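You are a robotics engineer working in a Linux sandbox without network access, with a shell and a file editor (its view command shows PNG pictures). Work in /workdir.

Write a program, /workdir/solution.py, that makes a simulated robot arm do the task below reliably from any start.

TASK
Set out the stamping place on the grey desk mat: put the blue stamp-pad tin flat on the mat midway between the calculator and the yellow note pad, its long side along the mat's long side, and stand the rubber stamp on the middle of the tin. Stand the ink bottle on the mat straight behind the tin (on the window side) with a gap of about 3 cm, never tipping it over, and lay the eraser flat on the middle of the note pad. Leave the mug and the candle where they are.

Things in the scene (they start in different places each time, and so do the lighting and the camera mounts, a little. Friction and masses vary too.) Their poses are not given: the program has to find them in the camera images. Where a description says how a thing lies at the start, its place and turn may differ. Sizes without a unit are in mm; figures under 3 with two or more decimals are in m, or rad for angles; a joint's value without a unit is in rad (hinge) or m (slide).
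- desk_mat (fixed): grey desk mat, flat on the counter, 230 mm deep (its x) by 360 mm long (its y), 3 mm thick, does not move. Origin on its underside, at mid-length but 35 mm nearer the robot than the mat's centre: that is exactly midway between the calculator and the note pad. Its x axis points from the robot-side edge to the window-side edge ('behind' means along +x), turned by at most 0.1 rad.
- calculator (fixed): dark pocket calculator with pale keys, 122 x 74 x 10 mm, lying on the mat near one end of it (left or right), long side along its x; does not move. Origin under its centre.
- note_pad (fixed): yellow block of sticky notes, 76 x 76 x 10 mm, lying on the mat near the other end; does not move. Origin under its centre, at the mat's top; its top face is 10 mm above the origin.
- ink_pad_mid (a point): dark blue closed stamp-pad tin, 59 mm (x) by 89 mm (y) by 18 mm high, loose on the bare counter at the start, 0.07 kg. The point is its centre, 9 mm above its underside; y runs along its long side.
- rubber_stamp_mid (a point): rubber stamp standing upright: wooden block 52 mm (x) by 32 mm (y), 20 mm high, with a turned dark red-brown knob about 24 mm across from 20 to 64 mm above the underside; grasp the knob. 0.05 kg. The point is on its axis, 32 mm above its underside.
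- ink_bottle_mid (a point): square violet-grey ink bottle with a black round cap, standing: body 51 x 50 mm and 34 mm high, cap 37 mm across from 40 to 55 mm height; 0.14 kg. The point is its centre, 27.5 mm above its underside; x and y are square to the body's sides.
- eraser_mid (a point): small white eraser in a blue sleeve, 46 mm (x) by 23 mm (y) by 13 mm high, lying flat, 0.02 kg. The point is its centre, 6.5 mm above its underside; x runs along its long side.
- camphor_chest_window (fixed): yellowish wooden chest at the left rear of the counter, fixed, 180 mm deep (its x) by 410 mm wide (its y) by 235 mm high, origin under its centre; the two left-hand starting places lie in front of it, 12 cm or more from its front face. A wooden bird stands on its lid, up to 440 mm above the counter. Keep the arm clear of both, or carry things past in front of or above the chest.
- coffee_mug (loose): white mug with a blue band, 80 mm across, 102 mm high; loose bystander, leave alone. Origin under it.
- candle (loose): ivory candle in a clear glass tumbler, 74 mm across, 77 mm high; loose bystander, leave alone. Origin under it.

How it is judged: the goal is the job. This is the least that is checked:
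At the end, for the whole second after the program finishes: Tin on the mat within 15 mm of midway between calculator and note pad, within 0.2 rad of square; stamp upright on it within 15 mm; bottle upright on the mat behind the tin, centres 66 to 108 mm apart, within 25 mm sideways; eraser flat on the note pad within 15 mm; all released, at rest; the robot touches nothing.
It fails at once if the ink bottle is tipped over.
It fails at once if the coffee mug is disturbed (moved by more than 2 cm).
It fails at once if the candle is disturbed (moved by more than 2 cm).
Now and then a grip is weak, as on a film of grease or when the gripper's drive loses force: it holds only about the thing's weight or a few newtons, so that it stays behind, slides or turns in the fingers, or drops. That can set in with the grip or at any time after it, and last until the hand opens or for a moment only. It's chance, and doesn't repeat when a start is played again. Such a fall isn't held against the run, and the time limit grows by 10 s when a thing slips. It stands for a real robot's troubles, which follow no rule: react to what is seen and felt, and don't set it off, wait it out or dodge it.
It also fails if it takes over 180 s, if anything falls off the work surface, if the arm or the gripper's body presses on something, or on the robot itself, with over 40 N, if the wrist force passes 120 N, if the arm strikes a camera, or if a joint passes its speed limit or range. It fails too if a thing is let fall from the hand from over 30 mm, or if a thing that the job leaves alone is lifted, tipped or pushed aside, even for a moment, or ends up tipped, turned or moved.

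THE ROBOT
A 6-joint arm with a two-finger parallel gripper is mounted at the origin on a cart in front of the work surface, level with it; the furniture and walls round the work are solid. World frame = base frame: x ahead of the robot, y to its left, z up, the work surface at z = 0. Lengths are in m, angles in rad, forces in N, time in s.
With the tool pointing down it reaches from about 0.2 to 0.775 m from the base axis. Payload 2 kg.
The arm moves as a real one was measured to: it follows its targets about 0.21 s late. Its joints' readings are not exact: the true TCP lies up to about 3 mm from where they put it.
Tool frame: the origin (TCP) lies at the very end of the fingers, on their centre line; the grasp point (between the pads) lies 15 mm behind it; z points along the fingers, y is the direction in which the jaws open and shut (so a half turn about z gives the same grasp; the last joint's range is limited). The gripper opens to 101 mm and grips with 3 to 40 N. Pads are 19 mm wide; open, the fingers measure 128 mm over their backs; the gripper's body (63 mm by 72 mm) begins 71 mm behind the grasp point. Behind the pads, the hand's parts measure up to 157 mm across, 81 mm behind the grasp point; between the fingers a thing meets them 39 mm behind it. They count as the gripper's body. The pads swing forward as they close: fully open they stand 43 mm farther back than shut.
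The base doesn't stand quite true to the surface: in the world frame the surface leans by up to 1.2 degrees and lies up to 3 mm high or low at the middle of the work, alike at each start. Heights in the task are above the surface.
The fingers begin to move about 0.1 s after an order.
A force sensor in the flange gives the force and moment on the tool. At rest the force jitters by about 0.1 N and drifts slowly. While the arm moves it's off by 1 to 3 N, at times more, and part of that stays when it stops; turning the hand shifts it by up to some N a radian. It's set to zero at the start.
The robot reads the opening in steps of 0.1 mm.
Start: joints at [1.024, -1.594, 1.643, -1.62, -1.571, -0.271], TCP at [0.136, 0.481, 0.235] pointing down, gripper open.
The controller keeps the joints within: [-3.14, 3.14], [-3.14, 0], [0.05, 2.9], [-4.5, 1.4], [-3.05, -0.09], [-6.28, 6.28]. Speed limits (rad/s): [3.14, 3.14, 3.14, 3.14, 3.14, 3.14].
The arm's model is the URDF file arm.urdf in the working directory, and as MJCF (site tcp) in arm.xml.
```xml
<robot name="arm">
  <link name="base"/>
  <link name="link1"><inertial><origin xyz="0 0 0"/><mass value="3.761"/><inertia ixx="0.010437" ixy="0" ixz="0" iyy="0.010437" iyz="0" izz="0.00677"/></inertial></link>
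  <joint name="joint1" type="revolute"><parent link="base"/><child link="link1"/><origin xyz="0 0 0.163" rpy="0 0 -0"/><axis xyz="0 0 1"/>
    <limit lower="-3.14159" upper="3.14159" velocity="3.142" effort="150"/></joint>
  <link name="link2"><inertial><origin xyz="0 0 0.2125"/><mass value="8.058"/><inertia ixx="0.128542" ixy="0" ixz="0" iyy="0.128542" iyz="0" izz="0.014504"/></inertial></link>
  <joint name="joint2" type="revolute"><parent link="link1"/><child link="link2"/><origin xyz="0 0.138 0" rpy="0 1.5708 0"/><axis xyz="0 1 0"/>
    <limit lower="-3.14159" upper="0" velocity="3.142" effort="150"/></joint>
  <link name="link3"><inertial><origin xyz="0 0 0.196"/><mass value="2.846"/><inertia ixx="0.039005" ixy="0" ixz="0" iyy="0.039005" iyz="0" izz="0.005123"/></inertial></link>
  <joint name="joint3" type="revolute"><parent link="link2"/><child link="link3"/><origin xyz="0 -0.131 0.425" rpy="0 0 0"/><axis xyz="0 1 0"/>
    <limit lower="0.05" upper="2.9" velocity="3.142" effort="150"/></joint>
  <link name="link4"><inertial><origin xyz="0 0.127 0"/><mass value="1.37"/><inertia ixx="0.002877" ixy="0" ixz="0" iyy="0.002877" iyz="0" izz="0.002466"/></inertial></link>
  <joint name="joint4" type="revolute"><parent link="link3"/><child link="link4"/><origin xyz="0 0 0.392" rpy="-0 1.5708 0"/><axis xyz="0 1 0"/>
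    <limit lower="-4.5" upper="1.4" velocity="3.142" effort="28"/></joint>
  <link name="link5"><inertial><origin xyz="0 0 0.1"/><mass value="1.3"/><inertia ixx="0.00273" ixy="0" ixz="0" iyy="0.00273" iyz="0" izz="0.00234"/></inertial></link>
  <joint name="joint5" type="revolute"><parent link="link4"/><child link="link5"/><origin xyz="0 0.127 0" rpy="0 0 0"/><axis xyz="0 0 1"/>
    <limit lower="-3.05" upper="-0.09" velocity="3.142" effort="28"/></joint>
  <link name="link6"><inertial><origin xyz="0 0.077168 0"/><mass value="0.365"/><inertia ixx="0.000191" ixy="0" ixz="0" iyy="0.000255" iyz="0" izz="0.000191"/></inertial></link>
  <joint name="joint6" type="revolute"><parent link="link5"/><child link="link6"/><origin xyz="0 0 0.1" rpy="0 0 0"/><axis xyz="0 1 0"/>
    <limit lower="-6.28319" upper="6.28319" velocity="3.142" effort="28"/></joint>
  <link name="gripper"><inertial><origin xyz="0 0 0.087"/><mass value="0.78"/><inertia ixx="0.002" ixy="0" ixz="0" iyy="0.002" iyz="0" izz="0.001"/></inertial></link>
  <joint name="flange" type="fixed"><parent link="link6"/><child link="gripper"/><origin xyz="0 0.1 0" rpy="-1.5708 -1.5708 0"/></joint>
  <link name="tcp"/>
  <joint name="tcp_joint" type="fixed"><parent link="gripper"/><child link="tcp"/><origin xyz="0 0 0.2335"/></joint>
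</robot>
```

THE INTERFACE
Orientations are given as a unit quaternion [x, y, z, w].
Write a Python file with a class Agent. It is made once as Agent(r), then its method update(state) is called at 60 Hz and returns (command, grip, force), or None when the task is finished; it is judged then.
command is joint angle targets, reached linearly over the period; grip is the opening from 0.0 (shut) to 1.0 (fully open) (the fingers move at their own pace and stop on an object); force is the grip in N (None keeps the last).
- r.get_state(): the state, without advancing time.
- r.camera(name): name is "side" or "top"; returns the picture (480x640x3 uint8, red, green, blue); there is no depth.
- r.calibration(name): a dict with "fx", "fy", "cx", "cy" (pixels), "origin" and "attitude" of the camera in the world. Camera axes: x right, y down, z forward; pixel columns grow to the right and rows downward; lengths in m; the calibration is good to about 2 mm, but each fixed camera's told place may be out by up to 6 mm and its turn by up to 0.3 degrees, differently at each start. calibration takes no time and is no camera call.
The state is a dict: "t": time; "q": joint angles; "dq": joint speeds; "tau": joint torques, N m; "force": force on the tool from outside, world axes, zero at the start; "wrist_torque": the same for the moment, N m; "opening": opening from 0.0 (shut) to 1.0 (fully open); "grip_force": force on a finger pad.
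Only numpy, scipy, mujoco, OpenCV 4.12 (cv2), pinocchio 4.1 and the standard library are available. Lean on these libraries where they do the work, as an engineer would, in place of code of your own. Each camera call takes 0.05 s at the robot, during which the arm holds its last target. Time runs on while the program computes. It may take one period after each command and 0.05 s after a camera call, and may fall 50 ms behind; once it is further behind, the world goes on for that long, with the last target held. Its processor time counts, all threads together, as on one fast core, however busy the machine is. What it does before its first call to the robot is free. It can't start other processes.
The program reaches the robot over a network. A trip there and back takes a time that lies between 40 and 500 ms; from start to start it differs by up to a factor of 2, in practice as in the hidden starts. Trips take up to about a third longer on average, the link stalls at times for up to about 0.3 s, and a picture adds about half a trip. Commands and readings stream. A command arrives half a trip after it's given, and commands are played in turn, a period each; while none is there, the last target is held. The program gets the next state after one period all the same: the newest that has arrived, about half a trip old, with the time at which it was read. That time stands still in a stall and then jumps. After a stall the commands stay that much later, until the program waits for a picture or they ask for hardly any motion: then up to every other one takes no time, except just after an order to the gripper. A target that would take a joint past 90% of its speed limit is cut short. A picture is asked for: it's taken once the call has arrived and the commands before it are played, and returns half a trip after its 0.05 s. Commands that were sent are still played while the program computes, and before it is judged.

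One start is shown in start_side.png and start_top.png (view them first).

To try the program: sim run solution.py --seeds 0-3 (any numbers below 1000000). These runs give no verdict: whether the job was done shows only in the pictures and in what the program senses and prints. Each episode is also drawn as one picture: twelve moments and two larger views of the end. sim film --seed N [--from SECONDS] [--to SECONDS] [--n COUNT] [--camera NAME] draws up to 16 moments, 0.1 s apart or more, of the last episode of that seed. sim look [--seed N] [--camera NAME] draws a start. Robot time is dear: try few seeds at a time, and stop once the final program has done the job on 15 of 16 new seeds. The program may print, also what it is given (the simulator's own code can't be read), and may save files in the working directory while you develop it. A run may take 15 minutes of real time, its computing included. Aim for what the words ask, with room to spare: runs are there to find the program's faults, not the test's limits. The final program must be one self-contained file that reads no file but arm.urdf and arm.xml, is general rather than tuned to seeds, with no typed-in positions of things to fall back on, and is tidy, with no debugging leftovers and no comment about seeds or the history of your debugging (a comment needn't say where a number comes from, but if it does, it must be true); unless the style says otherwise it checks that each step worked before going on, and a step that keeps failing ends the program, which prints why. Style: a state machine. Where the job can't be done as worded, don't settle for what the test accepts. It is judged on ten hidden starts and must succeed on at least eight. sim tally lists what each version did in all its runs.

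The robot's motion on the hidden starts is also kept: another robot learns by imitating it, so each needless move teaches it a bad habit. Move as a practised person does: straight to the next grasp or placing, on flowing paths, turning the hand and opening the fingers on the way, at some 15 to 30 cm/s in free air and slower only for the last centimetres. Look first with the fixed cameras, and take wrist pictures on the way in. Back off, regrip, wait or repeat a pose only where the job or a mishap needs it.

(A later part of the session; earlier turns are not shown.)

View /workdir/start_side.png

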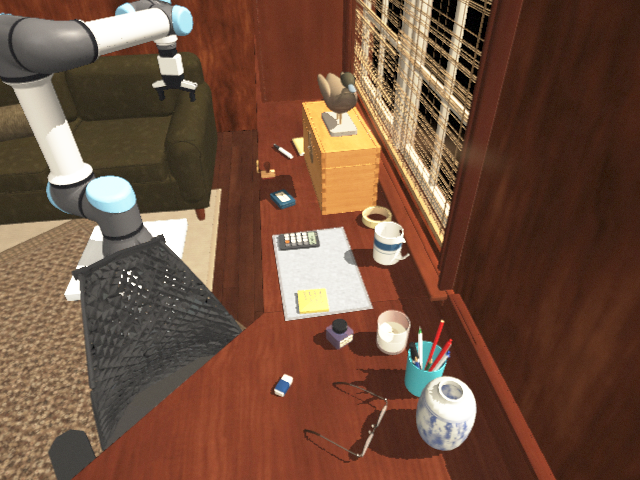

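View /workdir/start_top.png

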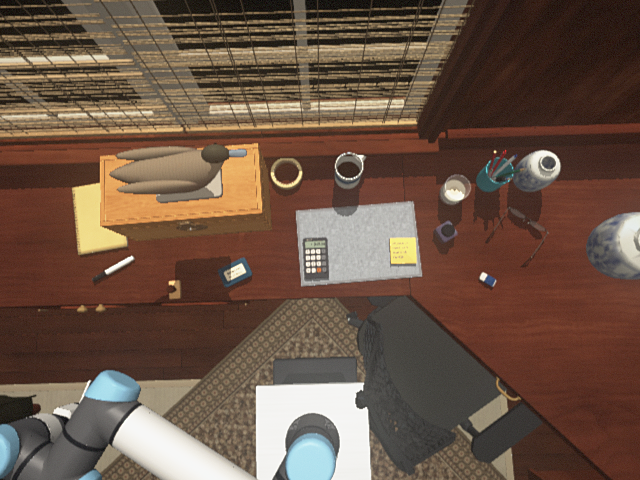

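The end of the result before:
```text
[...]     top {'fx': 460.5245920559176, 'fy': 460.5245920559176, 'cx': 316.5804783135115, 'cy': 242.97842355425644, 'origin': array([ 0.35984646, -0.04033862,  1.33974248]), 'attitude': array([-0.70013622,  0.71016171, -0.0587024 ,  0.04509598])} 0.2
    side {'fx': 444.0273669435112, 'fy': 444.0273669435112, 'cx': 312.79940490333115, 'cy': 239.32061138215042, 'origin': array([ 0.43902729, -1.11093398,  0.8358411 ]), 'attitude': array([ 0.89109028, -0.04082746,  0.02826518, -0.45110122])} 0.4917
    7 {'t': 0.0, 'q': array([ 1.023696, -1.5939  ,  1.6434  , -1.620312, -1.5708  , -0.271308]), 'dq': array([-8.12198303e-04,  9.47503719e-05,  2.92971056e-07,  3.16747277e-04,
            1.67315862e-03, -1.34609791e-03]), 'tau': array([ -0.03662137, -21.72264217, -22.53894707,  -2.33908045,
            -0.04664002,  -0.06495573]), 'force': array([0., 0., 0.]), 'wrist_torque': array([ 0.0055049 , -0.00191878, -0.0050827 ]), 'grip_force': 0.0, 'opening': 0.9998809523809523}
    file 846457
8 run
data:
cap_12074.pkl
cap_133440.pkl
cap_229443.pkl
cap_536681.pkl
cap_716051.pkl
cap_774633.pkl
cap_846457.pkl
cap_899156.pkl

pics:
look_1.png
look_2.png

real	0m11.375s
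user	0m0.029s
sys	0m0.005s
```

```bash
cd /workdir/data; i=0; for f in 774633 536681 899156 133440 716051 229443 12074 846457; do mv cap_$f.pkl s$i.pkl; i=$((i+1)); done; cd ..
cat > dev/v.py <<'E'
import pickle,cv2,numpy as np
D=[pickle.load(open(f'data/s{i}.pkl','rb')) for i in range(8)]
t=[cv2.resize(d['top'][130:340,60:600,::-1],None,fx=1.8,fy=1.8,interpolation=cv2.INTER_CUBIC) for d in D]
cv2.imwrite('pics/a.png',np.vstack([np.hstack(t[i:i+2]) for i in range(0,8,2)]))
t=[cv2.resize(d['side'][120:460,200:480,::-1],None,fx=1.8,fy=1.8,interpolation=cv2.INTER_CUBIC) for d in D]
cv2.imwrite('pics/b.png',np.vstack([np.hstack(t[i:i+4]) for i in range(0,8,4)]))
E
python dev/v.py
```

View /workdir/pics/a.png

View /workdir/pics/b.png

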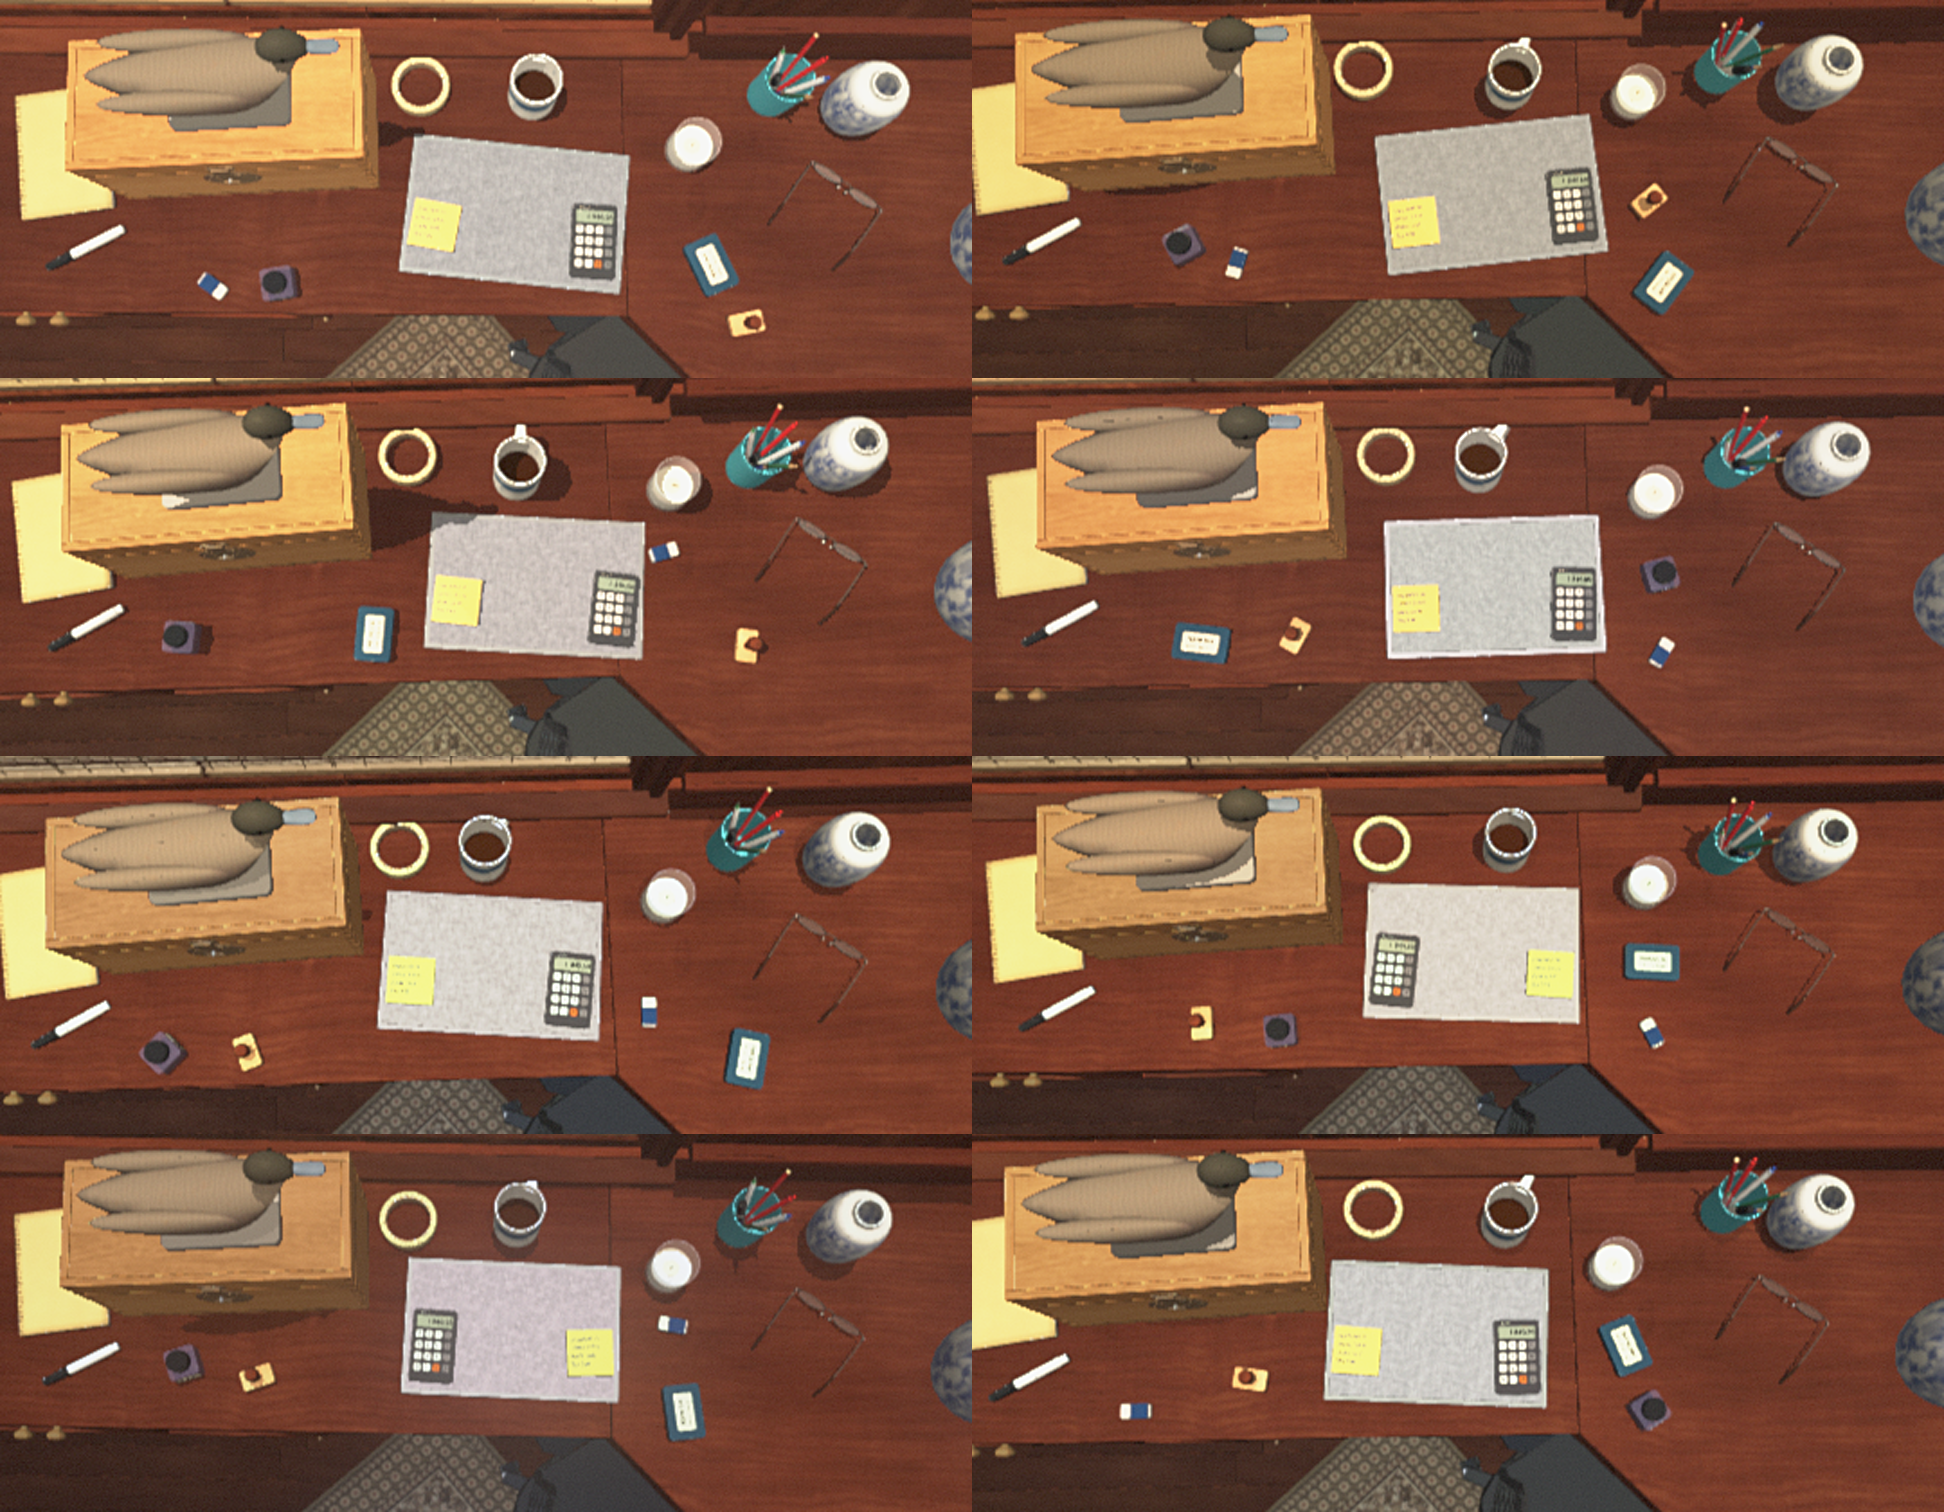

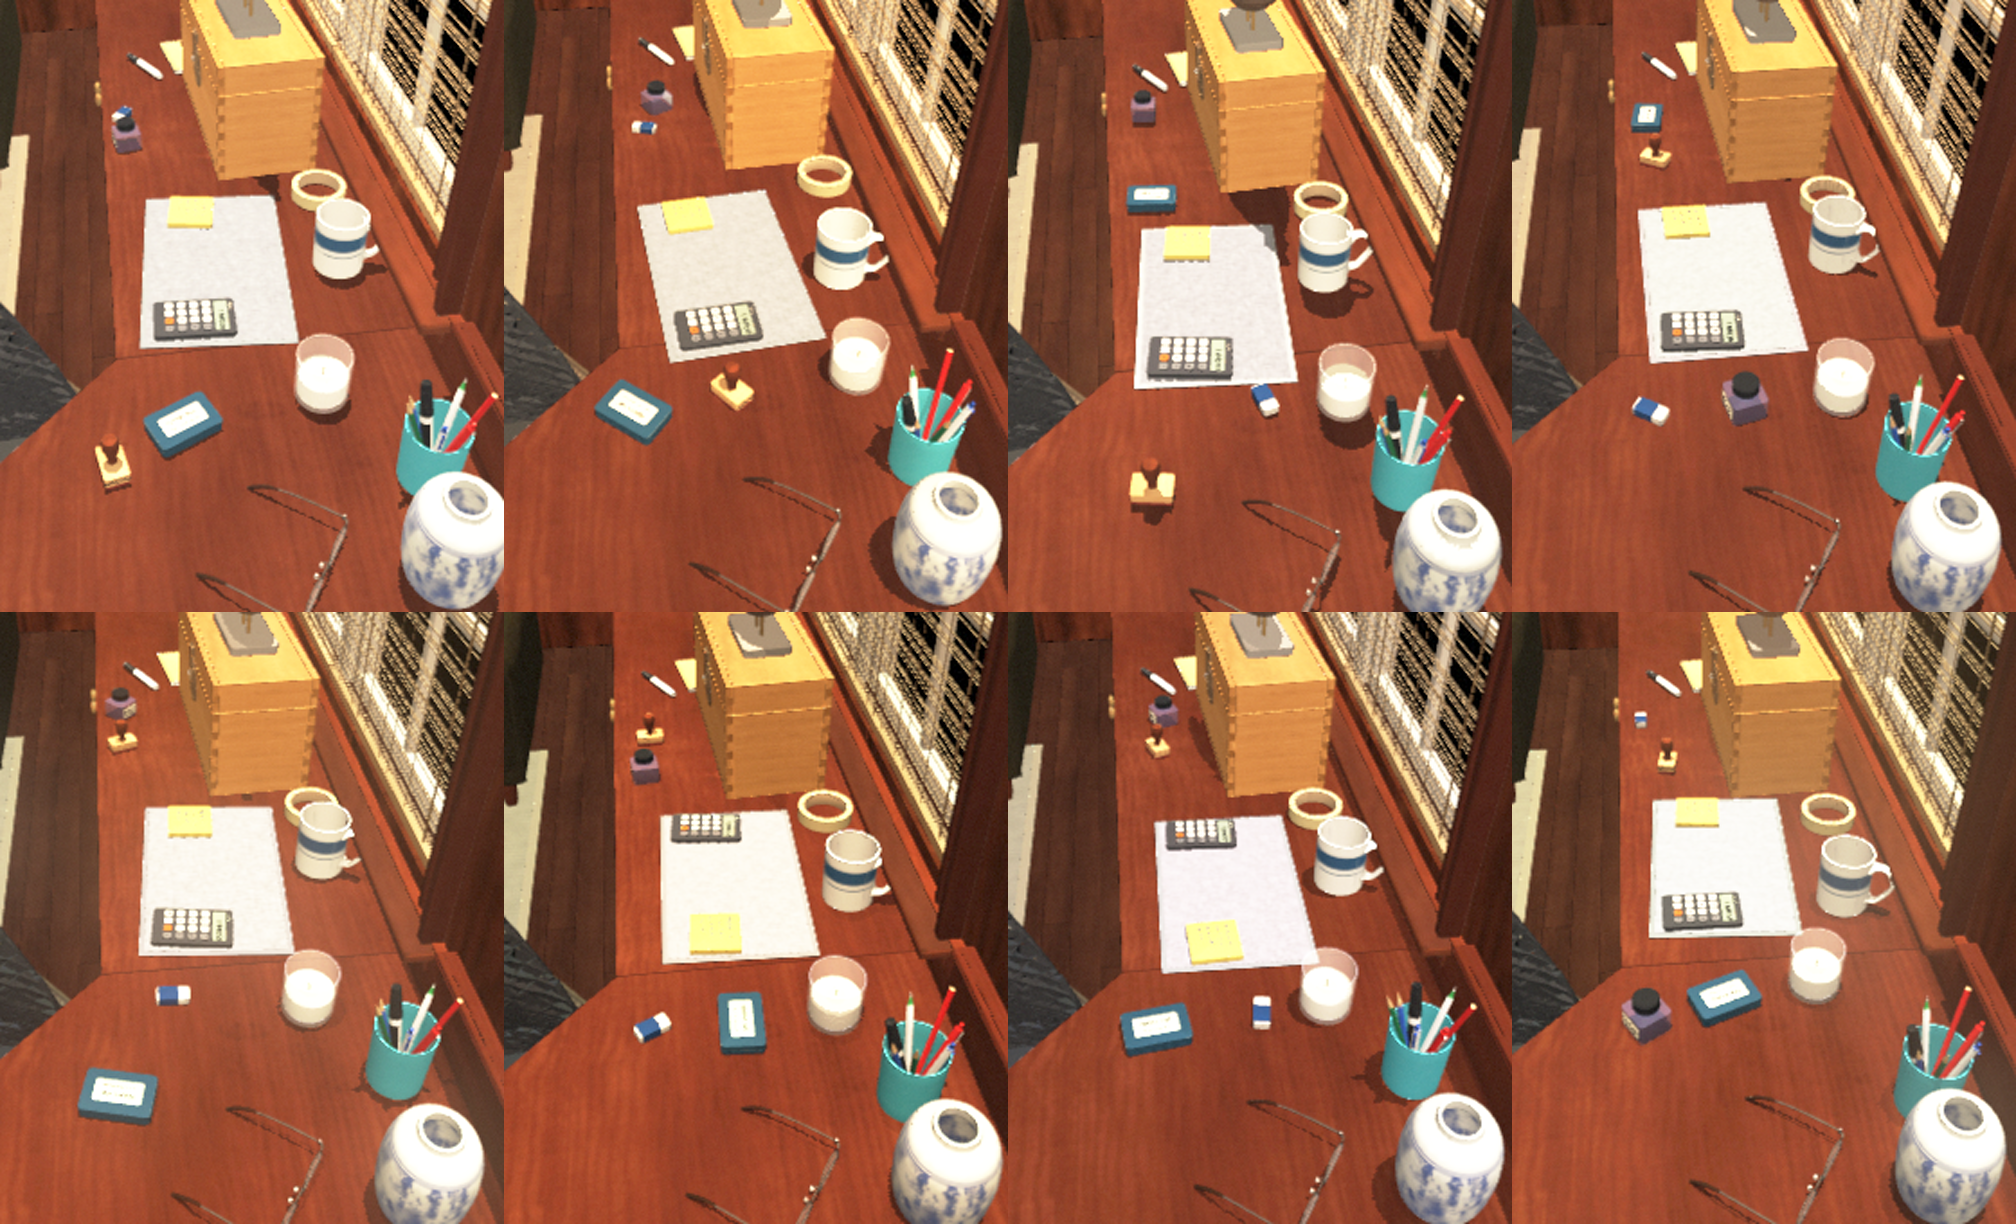

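```bash
cd /workdir; cat > dev/v2.py <<'E'
import pickle,cv2,numpy as np
from scipy.spatial.transform import Rotation as R
D=[pickle.load(open(f'data/s{i}.pkl','rb')) for i in range(8)]
def proj(c,P):
    p=(P-c['origin'])@R.from_quat(c['attitude']).as_matrix()
    return np.stack([c['fx']*p[...,0]/p[...,2]+c['cx'],c['fy']*p[...,1]/p[...,2]+c['cy']],-1)
out=[]
for d,n in ((D[0],'top'),(D[0],'side'),(D[2],'top')):
    X,Y=np.meshgrid(np.arange(.9,.25,-.001),np.arange(.8,-.8,-.001),indexing='ij')
    uv=proj(d[n+'_cal'],np.stack([X,Y,0*X],-1)).astype('f4')
    im=cv2.remap(d[n][...,::-1].copy(),uv[...,0],uv[...,1],cv2.INTER_CUBIC)
    for k in range(0,650,100): cv2.line(im,(0,k),(1600,k),(0,255,0),1); cv2.putText(im,'%.1f'%(.9-k/1e3),(0,k+12),0,.5,(0,255,255))
    for k in range(0,1600,100): cv2.line(im,(k,0),(k,650),(0,255,0),1); cv2.putText(im,'%.1f'%(.8-k/1e3),(k,640),0,.5,(0,255,255))
    out.append(im)
cv2.imwrite('pics/a.png',np.vstack(out))
a=cv2.imread('start_top.png');b=D[0]['top'][...,::-1];c=D[6]['top'][...,::-1]
cv2.imwrite('pics/b.png',np.vstack([cv2.resize(i[195:330,140:520],None,fx=5,fy=5,interpolation=cv2.INTER_NEAREST) for i in (a,b,c)]))
E
python dev/v2.py
```

View /workdir/pics/a.png

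View /workdir/pics/b.png

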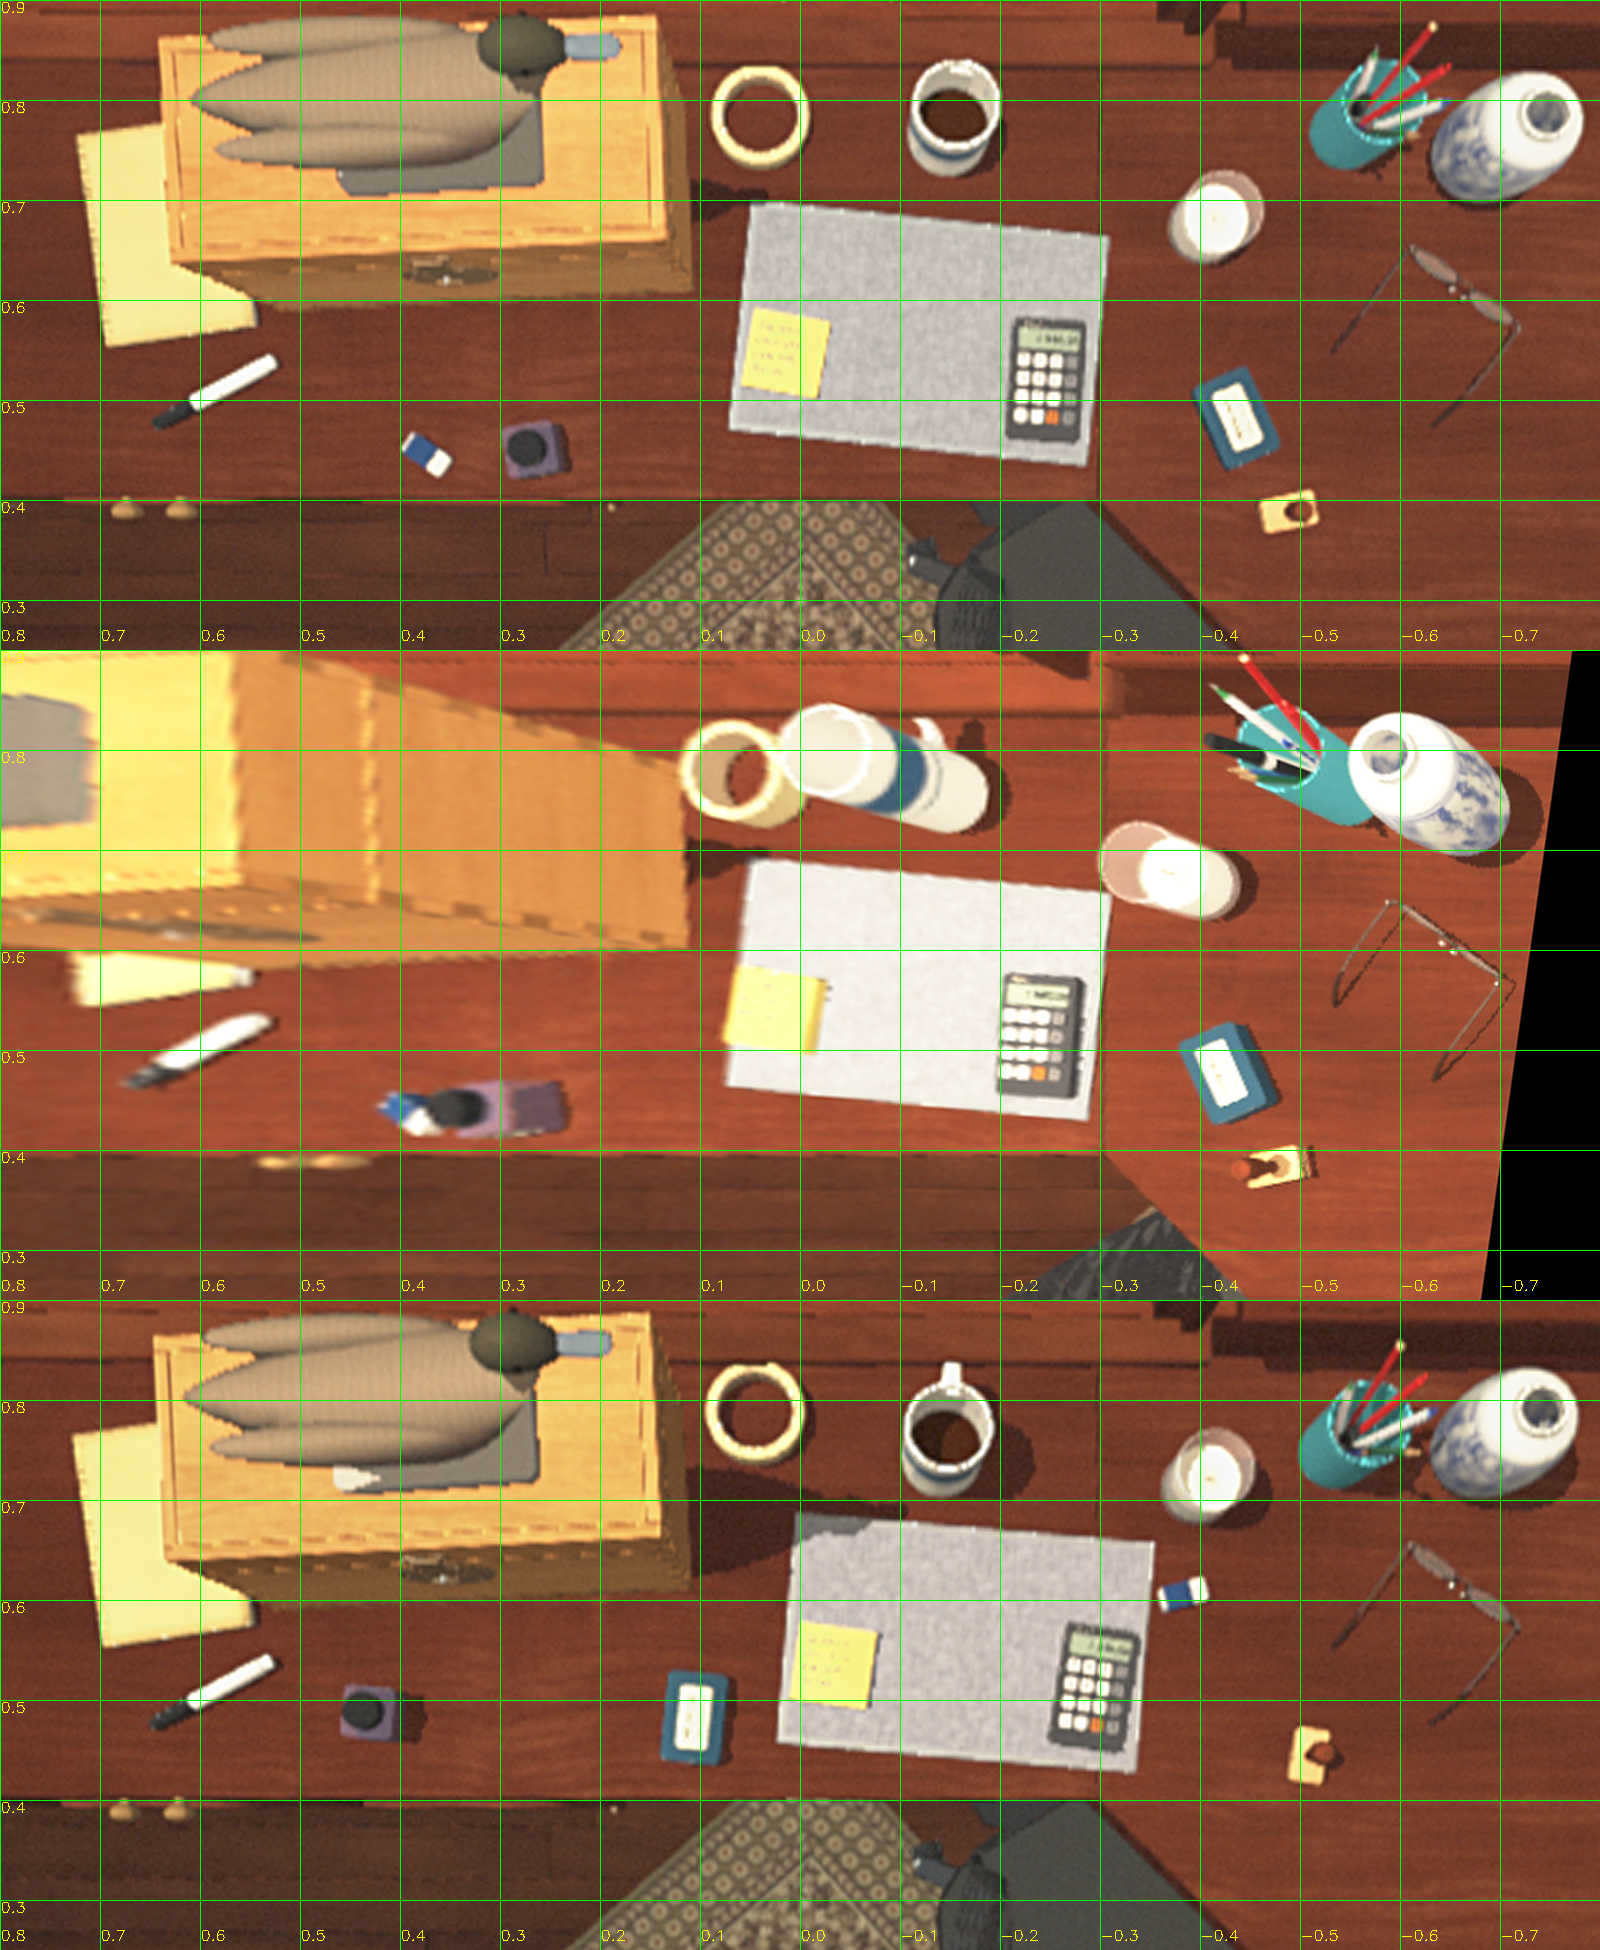

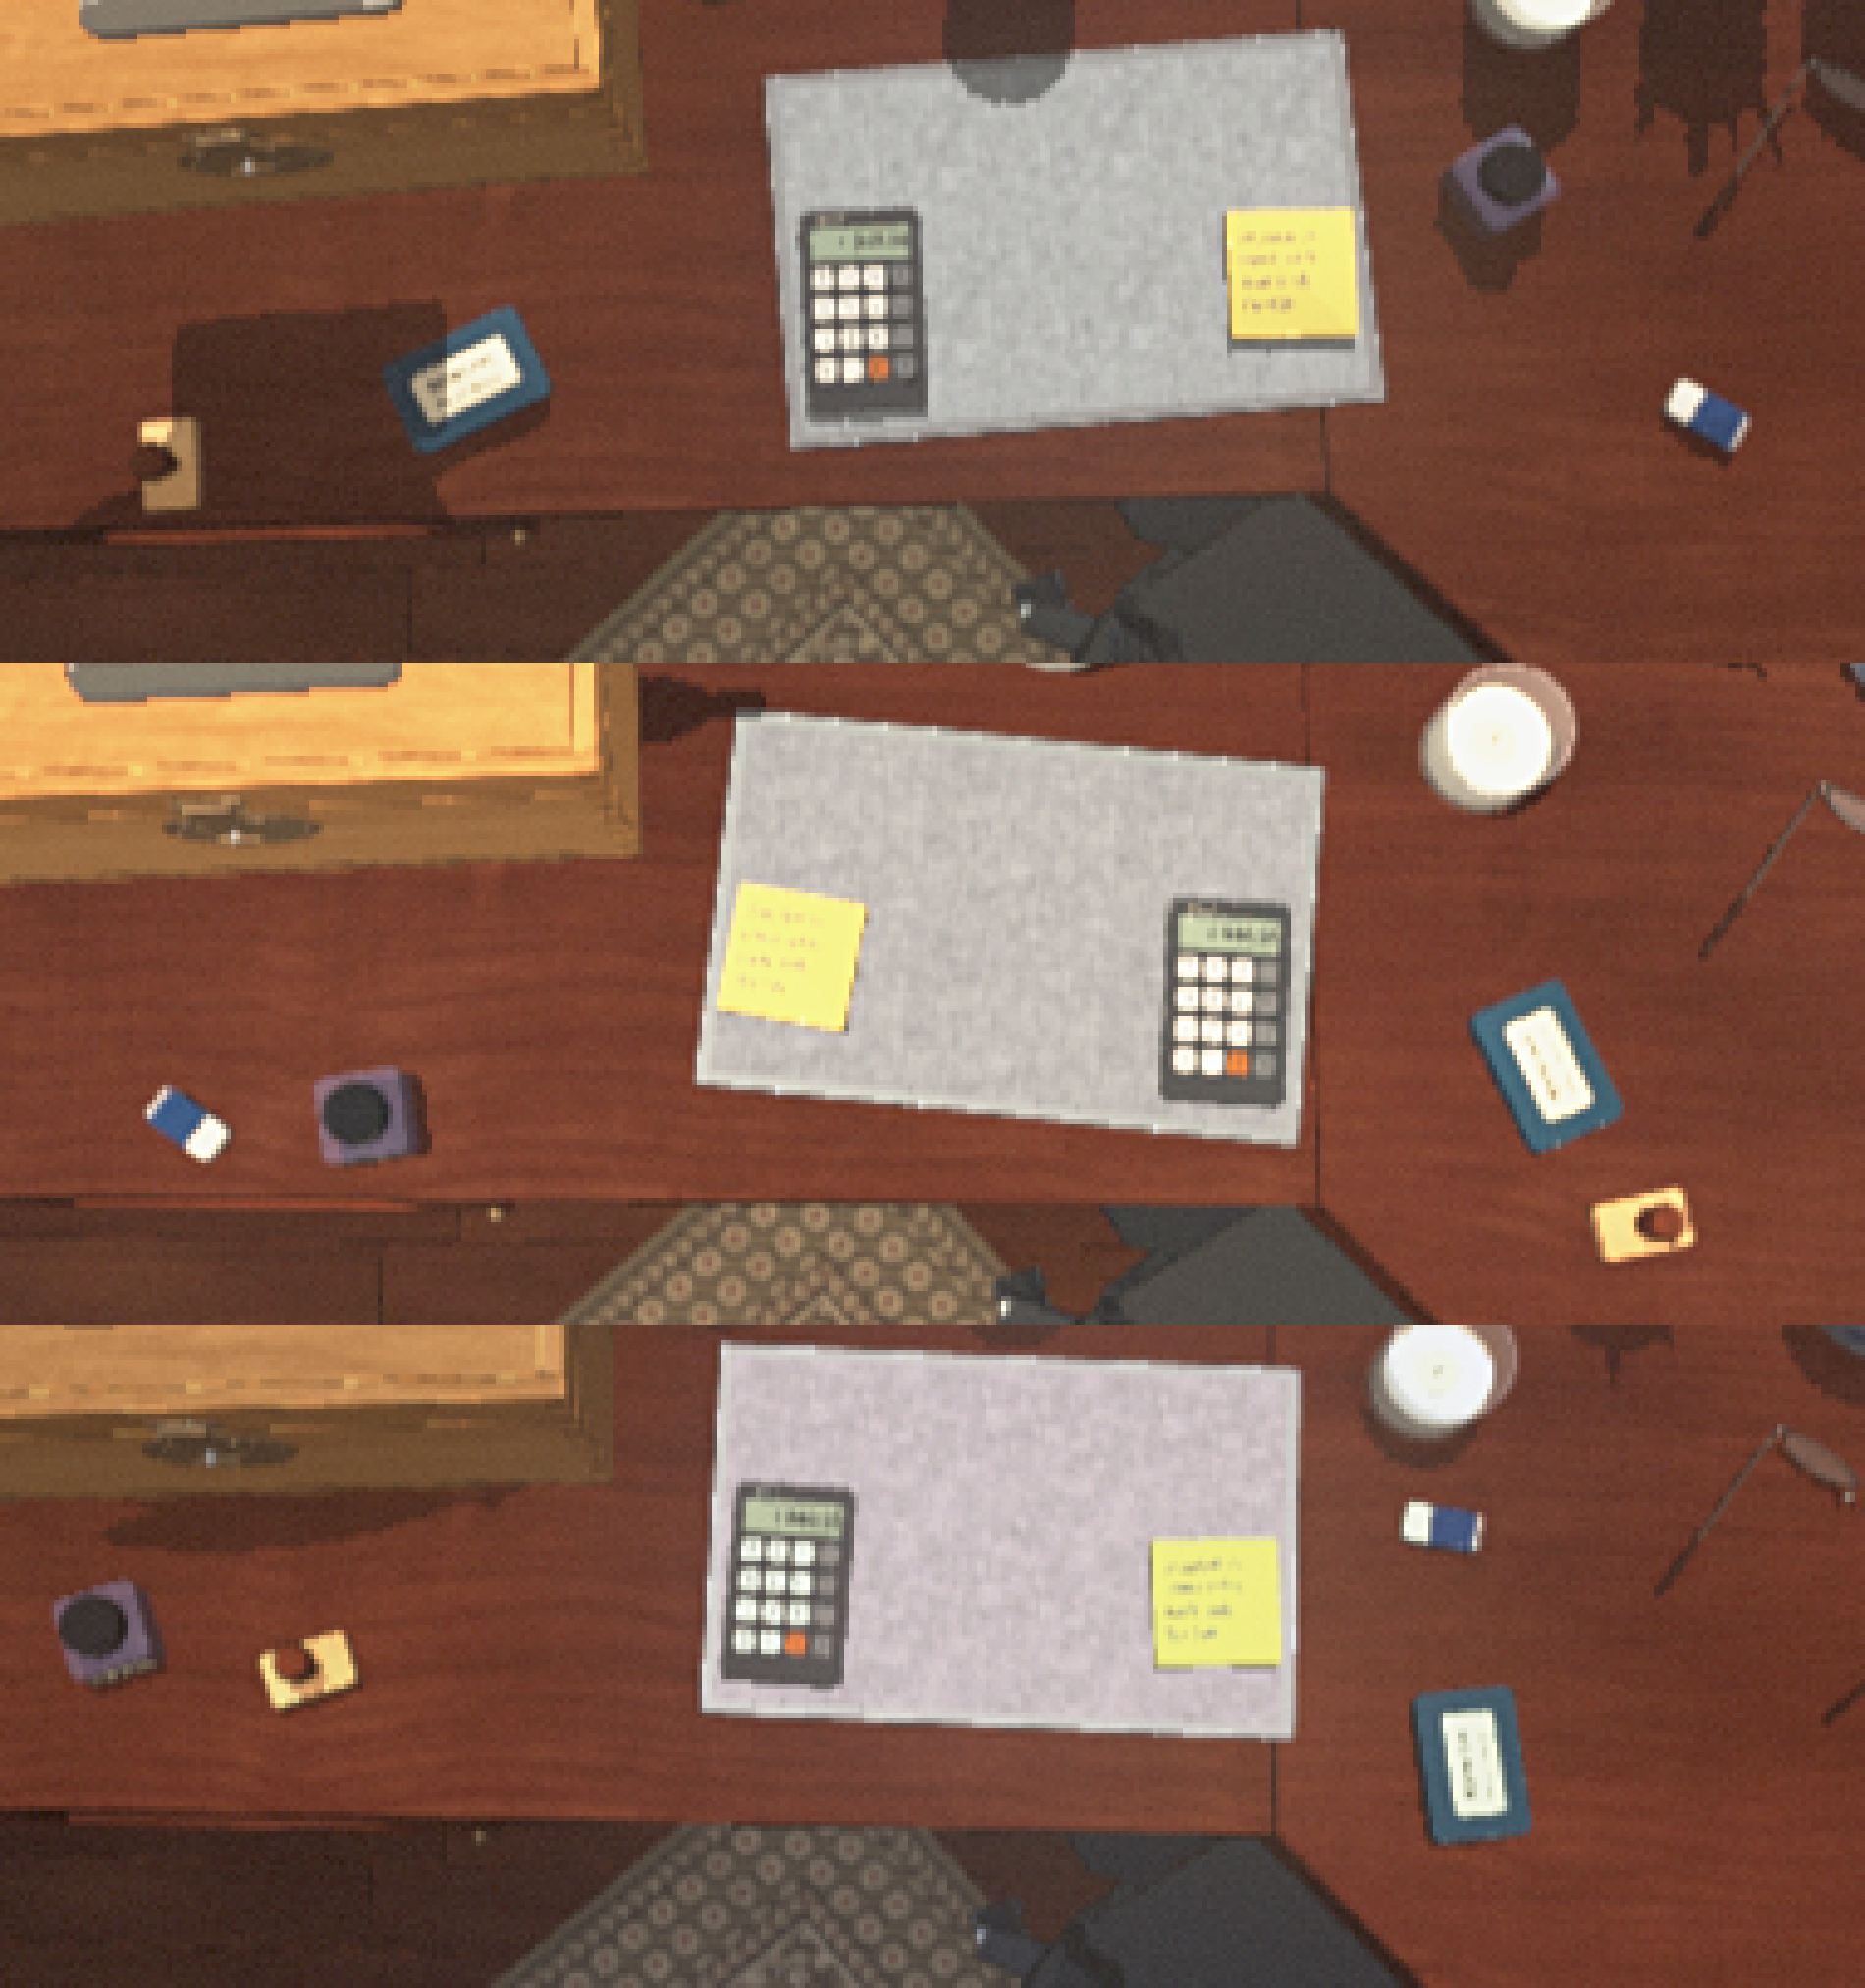

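```bash
cd /workdir; cat > dev/probe.py <<'E'
import numpy as np, pickle, mujoco
from scipy.spatial.transform import Rotation as R
class Agent:
    def __init__(s, r):
        s.r=r; s.m=mujoco.MjModel.from_xml_path('arm.xml'); s.d=mujoco.MjData(s.m); s.g=s.run(); s.log=[]; s.pics=[]; s.grip=1.
    def fk(s,q):
        s.d.qpos[:]=q; mujoco.mj_kinematics(s.m,s.d); mujoco.mj_comPos(s.m,s.d); return s.d.site_xpos[0].copy(), s.d.site_xmat[0].reshape(3,3).copy()
    def ik(s,p):
        a=p[3]; y=np.array([np.cos(a),np.sin(a),0]); z=np.array([0,0,-1.]); T=np.c_[np.cross(y,z),y,z]; q=s.q.copy(); J=np.zeros((6,6))
        for _ in range(4):
            x,M=s.fk(q); mujoco.mj_jacSite(s.m,s.d,J[:3],J[3:],0)
            q+=np.linalg.solve(J,np.r_[p[:3]-x,R.from_matrix(T@M.T).as_rotvec()])
        s.q=q; s.p=np.array(p,float)
    def move(s,p,v=.25):
        a=s.p.copy(); p=np.array(p,float); n=int(60*max(.5,1.5*np.linalg.norm(p[:3]-a[:3])/v,abs(p[3]-a[3])))
        for i in range(1,n+1):
            u=i/n; s.ik(a+(p-a)*(10*u**3-15*u**4+6*u**5)); yield
    def wait(s,t):
        for i in range(int(t*60)): yield
    def touch(s,x,y,z0,yaw,tag,v=.005):
        yield from s.move([x,y,z0,yaw]); yield from s.wait(.6)
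        f0=s.st['force'][2]
        while s.st['force'][2]-f0<4 and s.p[2]>z0-.045:
            s.ik(s.p-[0,0,v/60,0]); yield
        print(tag,np.round(s.fk(s.st['q'])[0],4),round(s.st['opening'],3),round(s.st['t'],2))
        s.zc=s.fk(s.st['q'])[0][2]
        yield from s.move(s.p+[0,0,.01,0])
    def run(s):
        s.q=s.st['q'].copy(); x,M=s.fk(s.q); s.p=np.r_[x,np.arctan2(M[1,1],M[0,1])]; print(s.p,M)
        Y=np.pi/2*np.sign(s.p[3]) ; s.grip=0
        yield from s.move([.43,.45,.15,Y])
        for x,y in [(.45,.48),(.51,.35),(.44,.14),(.65,-.12),(.48,-.11)]:
            yield from s.move([x,y,.09,Y]); yield from s.touch(x,y,.022,Y,'plane'); yield from s.move([x,y,.09,Y])
        for g in (0,.23,.4,.5,.6,.7,.8,.9,1.):
            s.grip=g; yield from s.wait(.5); yield from s.touch(.55,-.11,s.zc+.005,Y,'open')
        s.grip=0; yield from s.move([.55,-.11,.1,Y],.4)
        for x,y in [(.57,-.36),(.41,-.35),(.48,-.55),(.32,-.58)]:
            yield from s.move([x,y,.1,Y]); yield from s.touch(x,y,.022,Y,'plane'); yield from s.move([x,y,.1,Y])
        for yaw,gs in ((Y-np.pi/2,(0,.25,.45,.6,.8,1.)),(Y,(1,0))):
            yield from s.move([.42,-.58,.36,yaw])
            for g in gs:
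                s.grip=g; yield from s.wait(1.5); s.pics.append((s.st,s.r.camera('side'),s.r.camera('top')))
        pickle.dump((s.log,s.pics,s.r.calibration('side'),s.r.calibration('top')),open('data/probe.pkl','wb'))
    def update(s, st):
        s.st=st
        try: next(s.g)
        except StopIteration: return None
        s.log.append((st,s.q.copy(),s.p.copy(),s.grip,s.fk(st['q'])[0]))
        return s.q,s.grip,20
E
sed -i 's/s.grip=0; yield from s.move(\[.55,-.11,.1,Y\],.4)/yield from s.move([.55,-.11,.1,Y]); s.grip=0/' dev/probe.py
time sim run dev/probe.py --seeds 0
```

```bash
cd /workdir; mkdir -p data/look; for i in $(seq 100 159); do sim look --seed $i --camera top >/dev/null && mv pics/look_$i.png data/look/top_$i.png; sim look --seed $i --camera side >/dev/null && mv pics/look_$i.png data/look/side_$i.png; done; ls data/look | wc -l; sim tally
```

```text
seed 0: ran (141.27 s, 0.3 s of it while the program computed)
  peaks (forces smoothed over 0.04 s; joint_speed as a share of its limit): {'wrist_N': 78.76, 'joint_speed': 0.58}
  printed:
    [ 0.13614637  0.48109511  0.23498283 -0.27577665] [[ 2.72294326e-01  9.62214010e-01 -1.48194407e-06]
     [ 9.62214009e-01 -2.72294326e-01 -1.62965321e-05]
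     [-1.60842764e-05  3.01150586e-06 -1.00000000e+00]]
    plane [0.45   0.48   0.0024] 0.0 7.7
    plane [0.51   0.35   0.0012] 0.0 15.21
    plane [ 0.44    0.14   -0.0005] 0.0 23.7
    plane [ 0.65   -0.12    0.0007] 0.0 32.71
    plane [ 0.48   -0.11    0.0007] 0.0 40.49
    open [ 0.55   -0.11    0.0007] 0.0 44.77
    open [ 0.55   -0.11   -0.0012] 0.231 48.67
    open [ 0.55   -0.11   -0.0043] 0.401 52.85
    open [ 0.55  -0.11  -0.007] 0.501 56.9
    open [ 0.55   -0.11   -0.0104] 0.601 61.11
    open [ 0.55   -0.11   -0.0148] 0.7 65.51
    open [ 0.55   -0.11   -0.0205] 0.8 70.17
    open [ 0.55   -0.11   -0.0283] 0.9 75.37
    open [ 0.55  -0.11  -0.042] 1.0 81.85
    plane [ 0.57   -0.36   -0.0037] 0.0 91.33
    plane [ 0.41   -0.3501 -0.0036] 0.0 100.0
    plane [ 0.48   -0.55   -0.0045] 0.0 109.15
    plane [ 0.32   -0.5801 -0.0045] 0.0 118.19
seed 0 drawn, picture: /workdir/pics/film_9_0.png
1 run

real	1m55.298s
user	0m0.044s
sys	0m0.002s
```

```text
0
version 1, dev/capture.py: 8 runs, on seeds 0-7; peak wrist force 0 N, highest fall 0 mm, largest shift of a thing to be left alone 0 mm
version 2, dev/probe.py: 1 runs, on seeds 0; peak wrist force 79 N, highest fall 0 mm, largest shift of a thing to be left alone 0 mm
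The program as it stands hasn't run.
mv: cannot stat 'pics/look_100.png': No such file or directory
mv: cannot stat 'pics/look_100.png': No such file or directory
mv: cannot stat 'pics/look_101.png': No such file or directory
mv: cannot stat 'pics/look_101.png': No such file or directory
mv: cannot stat 'pics/look_102.png': No such file or directory
mv: cannot stat 'pics/look_102.png': No such file or directory
mv: cannot stat 'pics/look_103.png': No such file or directory
mv: cannot stat 'pics/look_103.png': No such file or directory
mv: cannot stat 'pics/look_104.png': No such file or directory
mv: cannot stat 'pics/look_104.png': No such file or directory
mv: cannot stat 'pics/look_105.png': No such file or directory
mv: cannot stat 'pics/look_105.png': No such file or directory
mv: cannot stat 'pics/look_106.png': No such file or directory
mv: cannot stat 'pics/look_106.png': No such file or directory
mv: cannot stat 'pics/look_107.png': No such file or directory
mv: cannot stat 'pics/look_107.png': No such file or directory
mv: cannot stat 'pics/look_108.png': No such file or directory
mv: cannot stat 'pics/look_108.png': No such file or directory
mv: cannot stat 'pics/look_109.png': No such file or directory
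mv: cannot stat 'pics/look_109.png': No such file or directory
mv: cannot stat 'pics/look_110.png': No such file or directory
mv: cannot stat 'pics/look_110.png': No such file or directory
mv: cannot stat 'pics/look_111.png': No such file or directory
mv: cannot stat 'pics/look_111.png': No such file or directory
mv: cannot stat 'pics/look_112.png': No such file or directory
mv: cannot stat 'pics/look_112.png': No such file or directory
mv: cannot stat 'pics/look_113.png': No such file or directory
mv: cannot stat 'pics/look_113.png': No such file or directory
mv: cannot stat 'pics/look_114.png': No such file or directory
mv: cannot stat 'pics/look_114.png': No such file or directory
mv: cannot stat 'pics/look_115.png': No such file or directory
mv: cannot stat 'pics/look_115.png': No such file or directory
mv: cannot stat 'pics/look_116.png': No such file or directory
mv: cannot stat 'pics/look_116.png': No such file or directory
mv: cannot stat 'pics/look_117.png': No such file or directory
mv: cannot stat 'pics/look_117.png': No such file or directory
mv: cannot stat 'pics/look_118.png': No such file or directory
mv: cannot stat 'pics/look_118.png': No such file or directory
mv: cannot stat 'pics/look_119.png': No such file or directory
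mv: cannot stat 'pics/look_119.png': No such file or directory
mv: cannot stat 'pics/look_120.png': No such file or directory
mv: cannot stat 'pics/look_120.png': No such file or directory
mv: cannot stat 'pics/look_121.png': No such file or directory
mv: cannot stat 'pics/look_121.png': No such file or directory
mv: cannot stat 'pics/look_122.png': No such file or directory
mv: cannot stat 'pics/look_122.png': No such file or directory
mv: cannot stat 'pics/look_123.png': No such file or directory
mv: cannot stat 'pics/look_123.png': No such file or directory
mv: cannot stat 'pics/look_124.png': No such file or directory
mv: cannot stat 'pics/look_124.png': No such file or directory
mv: cannot stat 'pics/look_125.png': No such file or directory
mv: cannot stat 'pics/look_125.png': No such file or directory
mv: cannot stat 'pics/look_126.png': No such file or directory
mv: cannot stat 'pics/look_126.png': No such file or directory
mv: cannot stat 'pics/look_127.png': No such file or directory
mv: cannot stat 'pics/look_127.png': No such file or directory
mv: cannot stat 'pics/look_128.png': No such file or directory
mv: cannot stat 'pics/look_128.png': No such file or directory
mv: cannot stat 'pics/look_129.png': No such file or directory
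mv: cannot stat 'pics/look_129.png': No such file or directory
mv: cannot stat 'pics/look_130.png': No such file or directory
mv: cannot stat 'pics/look_130.png': No such file or directory
mv: cannot stat 'pics/look_131.png': No such file or directory
mv: cannot stat 'pics/look_131.png': No such file or directory
mv: cannot stat 'pics/look_132.png': No such file or directory
mv: cannot stat 'pics/look_132.png': No such file or directory
mv: cannot stat 'pics/look_133.png': No such file or directory
mv: cannot stat 'pics/look_133.png': No such file or directory
mv: cannot stat 'pics/look_134.png': No such file or directory
mv: cannot stat 'pics/look_134.png': No such file or directory
mv: cannot stat 'pics/look_135.png': No such file or directory
mv: cannot stat 'pics/look_135.png': No such file or directory
mv: cannot stat 'pics/look_136.png': No such file or directory
mv: cannot stat 'pics/look_136.png': No such file or directory
mv: cannot stat 'pics/look_137.png': No such file or directory
mv: cannot stat 'pics/look_137.png': No such file or directory
mv: cannot stat 'pics/look_138.png': No such file or directory
mv: cannot stat 'pics/look_138.png': No such file or directory
mv: cannot stat 'pics/look_139.png': No such file or directory
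mv: cannot stat 'pics/look_139.png': No such file or directory
mv: cannot stat 'pics/look_140.png': No such file or directory
mv: cannot stat 'pics/look_140.png': No such file or directory
mv: cannot stat 'pics/look_141.png': No such file or directory
mv: cannot stat 'pics/look_141.png': No such file or directory
mv: cannot stat 'pics/look_142.png': No such file or directory
mv: cannot stat 'pics/look_142.png': No such file or directory
mv: cannot stat 'pics/look_143.png': No such file or directory
mv: cannot stat 'pics/look_143.png': No such file or directory
mv: cannot stat 'pics/look_144.png': No such file or directory
mv: cannot stat 'pics/look_144.png': No such file or directory
mv: cannot stat 'pics/look_145.png': No such file or directory
mv: cannot stat 'pics/look_145.png': No such file or directory
mv: cannot stat 'pics/look_146.png': No such file or directory
mv: cannot stat 'pics/look_146.png': No such file or directory
mv: cannot stat 'pics/look_147.png': No such file or directory
mv: cannot stat 'pics/look_147.png': No such file or directory
mv: cannot stat 'pics/look_148.png': No such file or directory
mv: cannot stat 'pics/look_148.png': No such file or directory
mv: cannot stat 'pics/look_149.png': No such file or directory
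mv: cannot stat 'pics/look_149.png': No such file or directory
mv: cannot stat 'pics/look_150.png': No such file or directory
mv: cannot stat 'pics/look_150.png': No such file or directory
mv: cannot stat 'pics/look_151.png': No such file or directory
mv: cannot stat 'pics/look_151.png': No such file or directory
mv: cannot stat 'pics/look_152.png': No such file or directory
mv: cannot stat 'pics/look_152.png': No such file or directory
mv: cannot stat 'pics/look_153.png': No such file or directory
mv: cannot stat 'pics/look_153.png': No such file or directory
mv: cannot stat 'pics/look_154.png': No such file or directory
mv: cannot stat 'pics/look_154.png': No such file or directory
mv: cannot stat 'pics/look_155.png': No such file or directory
mv: cannot stat 'pics/look_155.png': No such file or directory
mv: cannot stat 'pics/look_156.png': No such file or directory
mv: cannot stat 'pics/look_156.png': No such file or directory
mv: cannot stat 'pics/look_157.png': No such file or directory
mv: cannot stat 'pics/look_157.png': No such file or directory
mv: cannot stat 'pics/look_158.png': No such file or directory
mv: cannot stat 'pics/look_158.png': No such file or directory
mv: cannot stat 'pics/look_159.png': No such file or directory
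mv: cannot stat 'pics/look_159.png': No such file or directory
```

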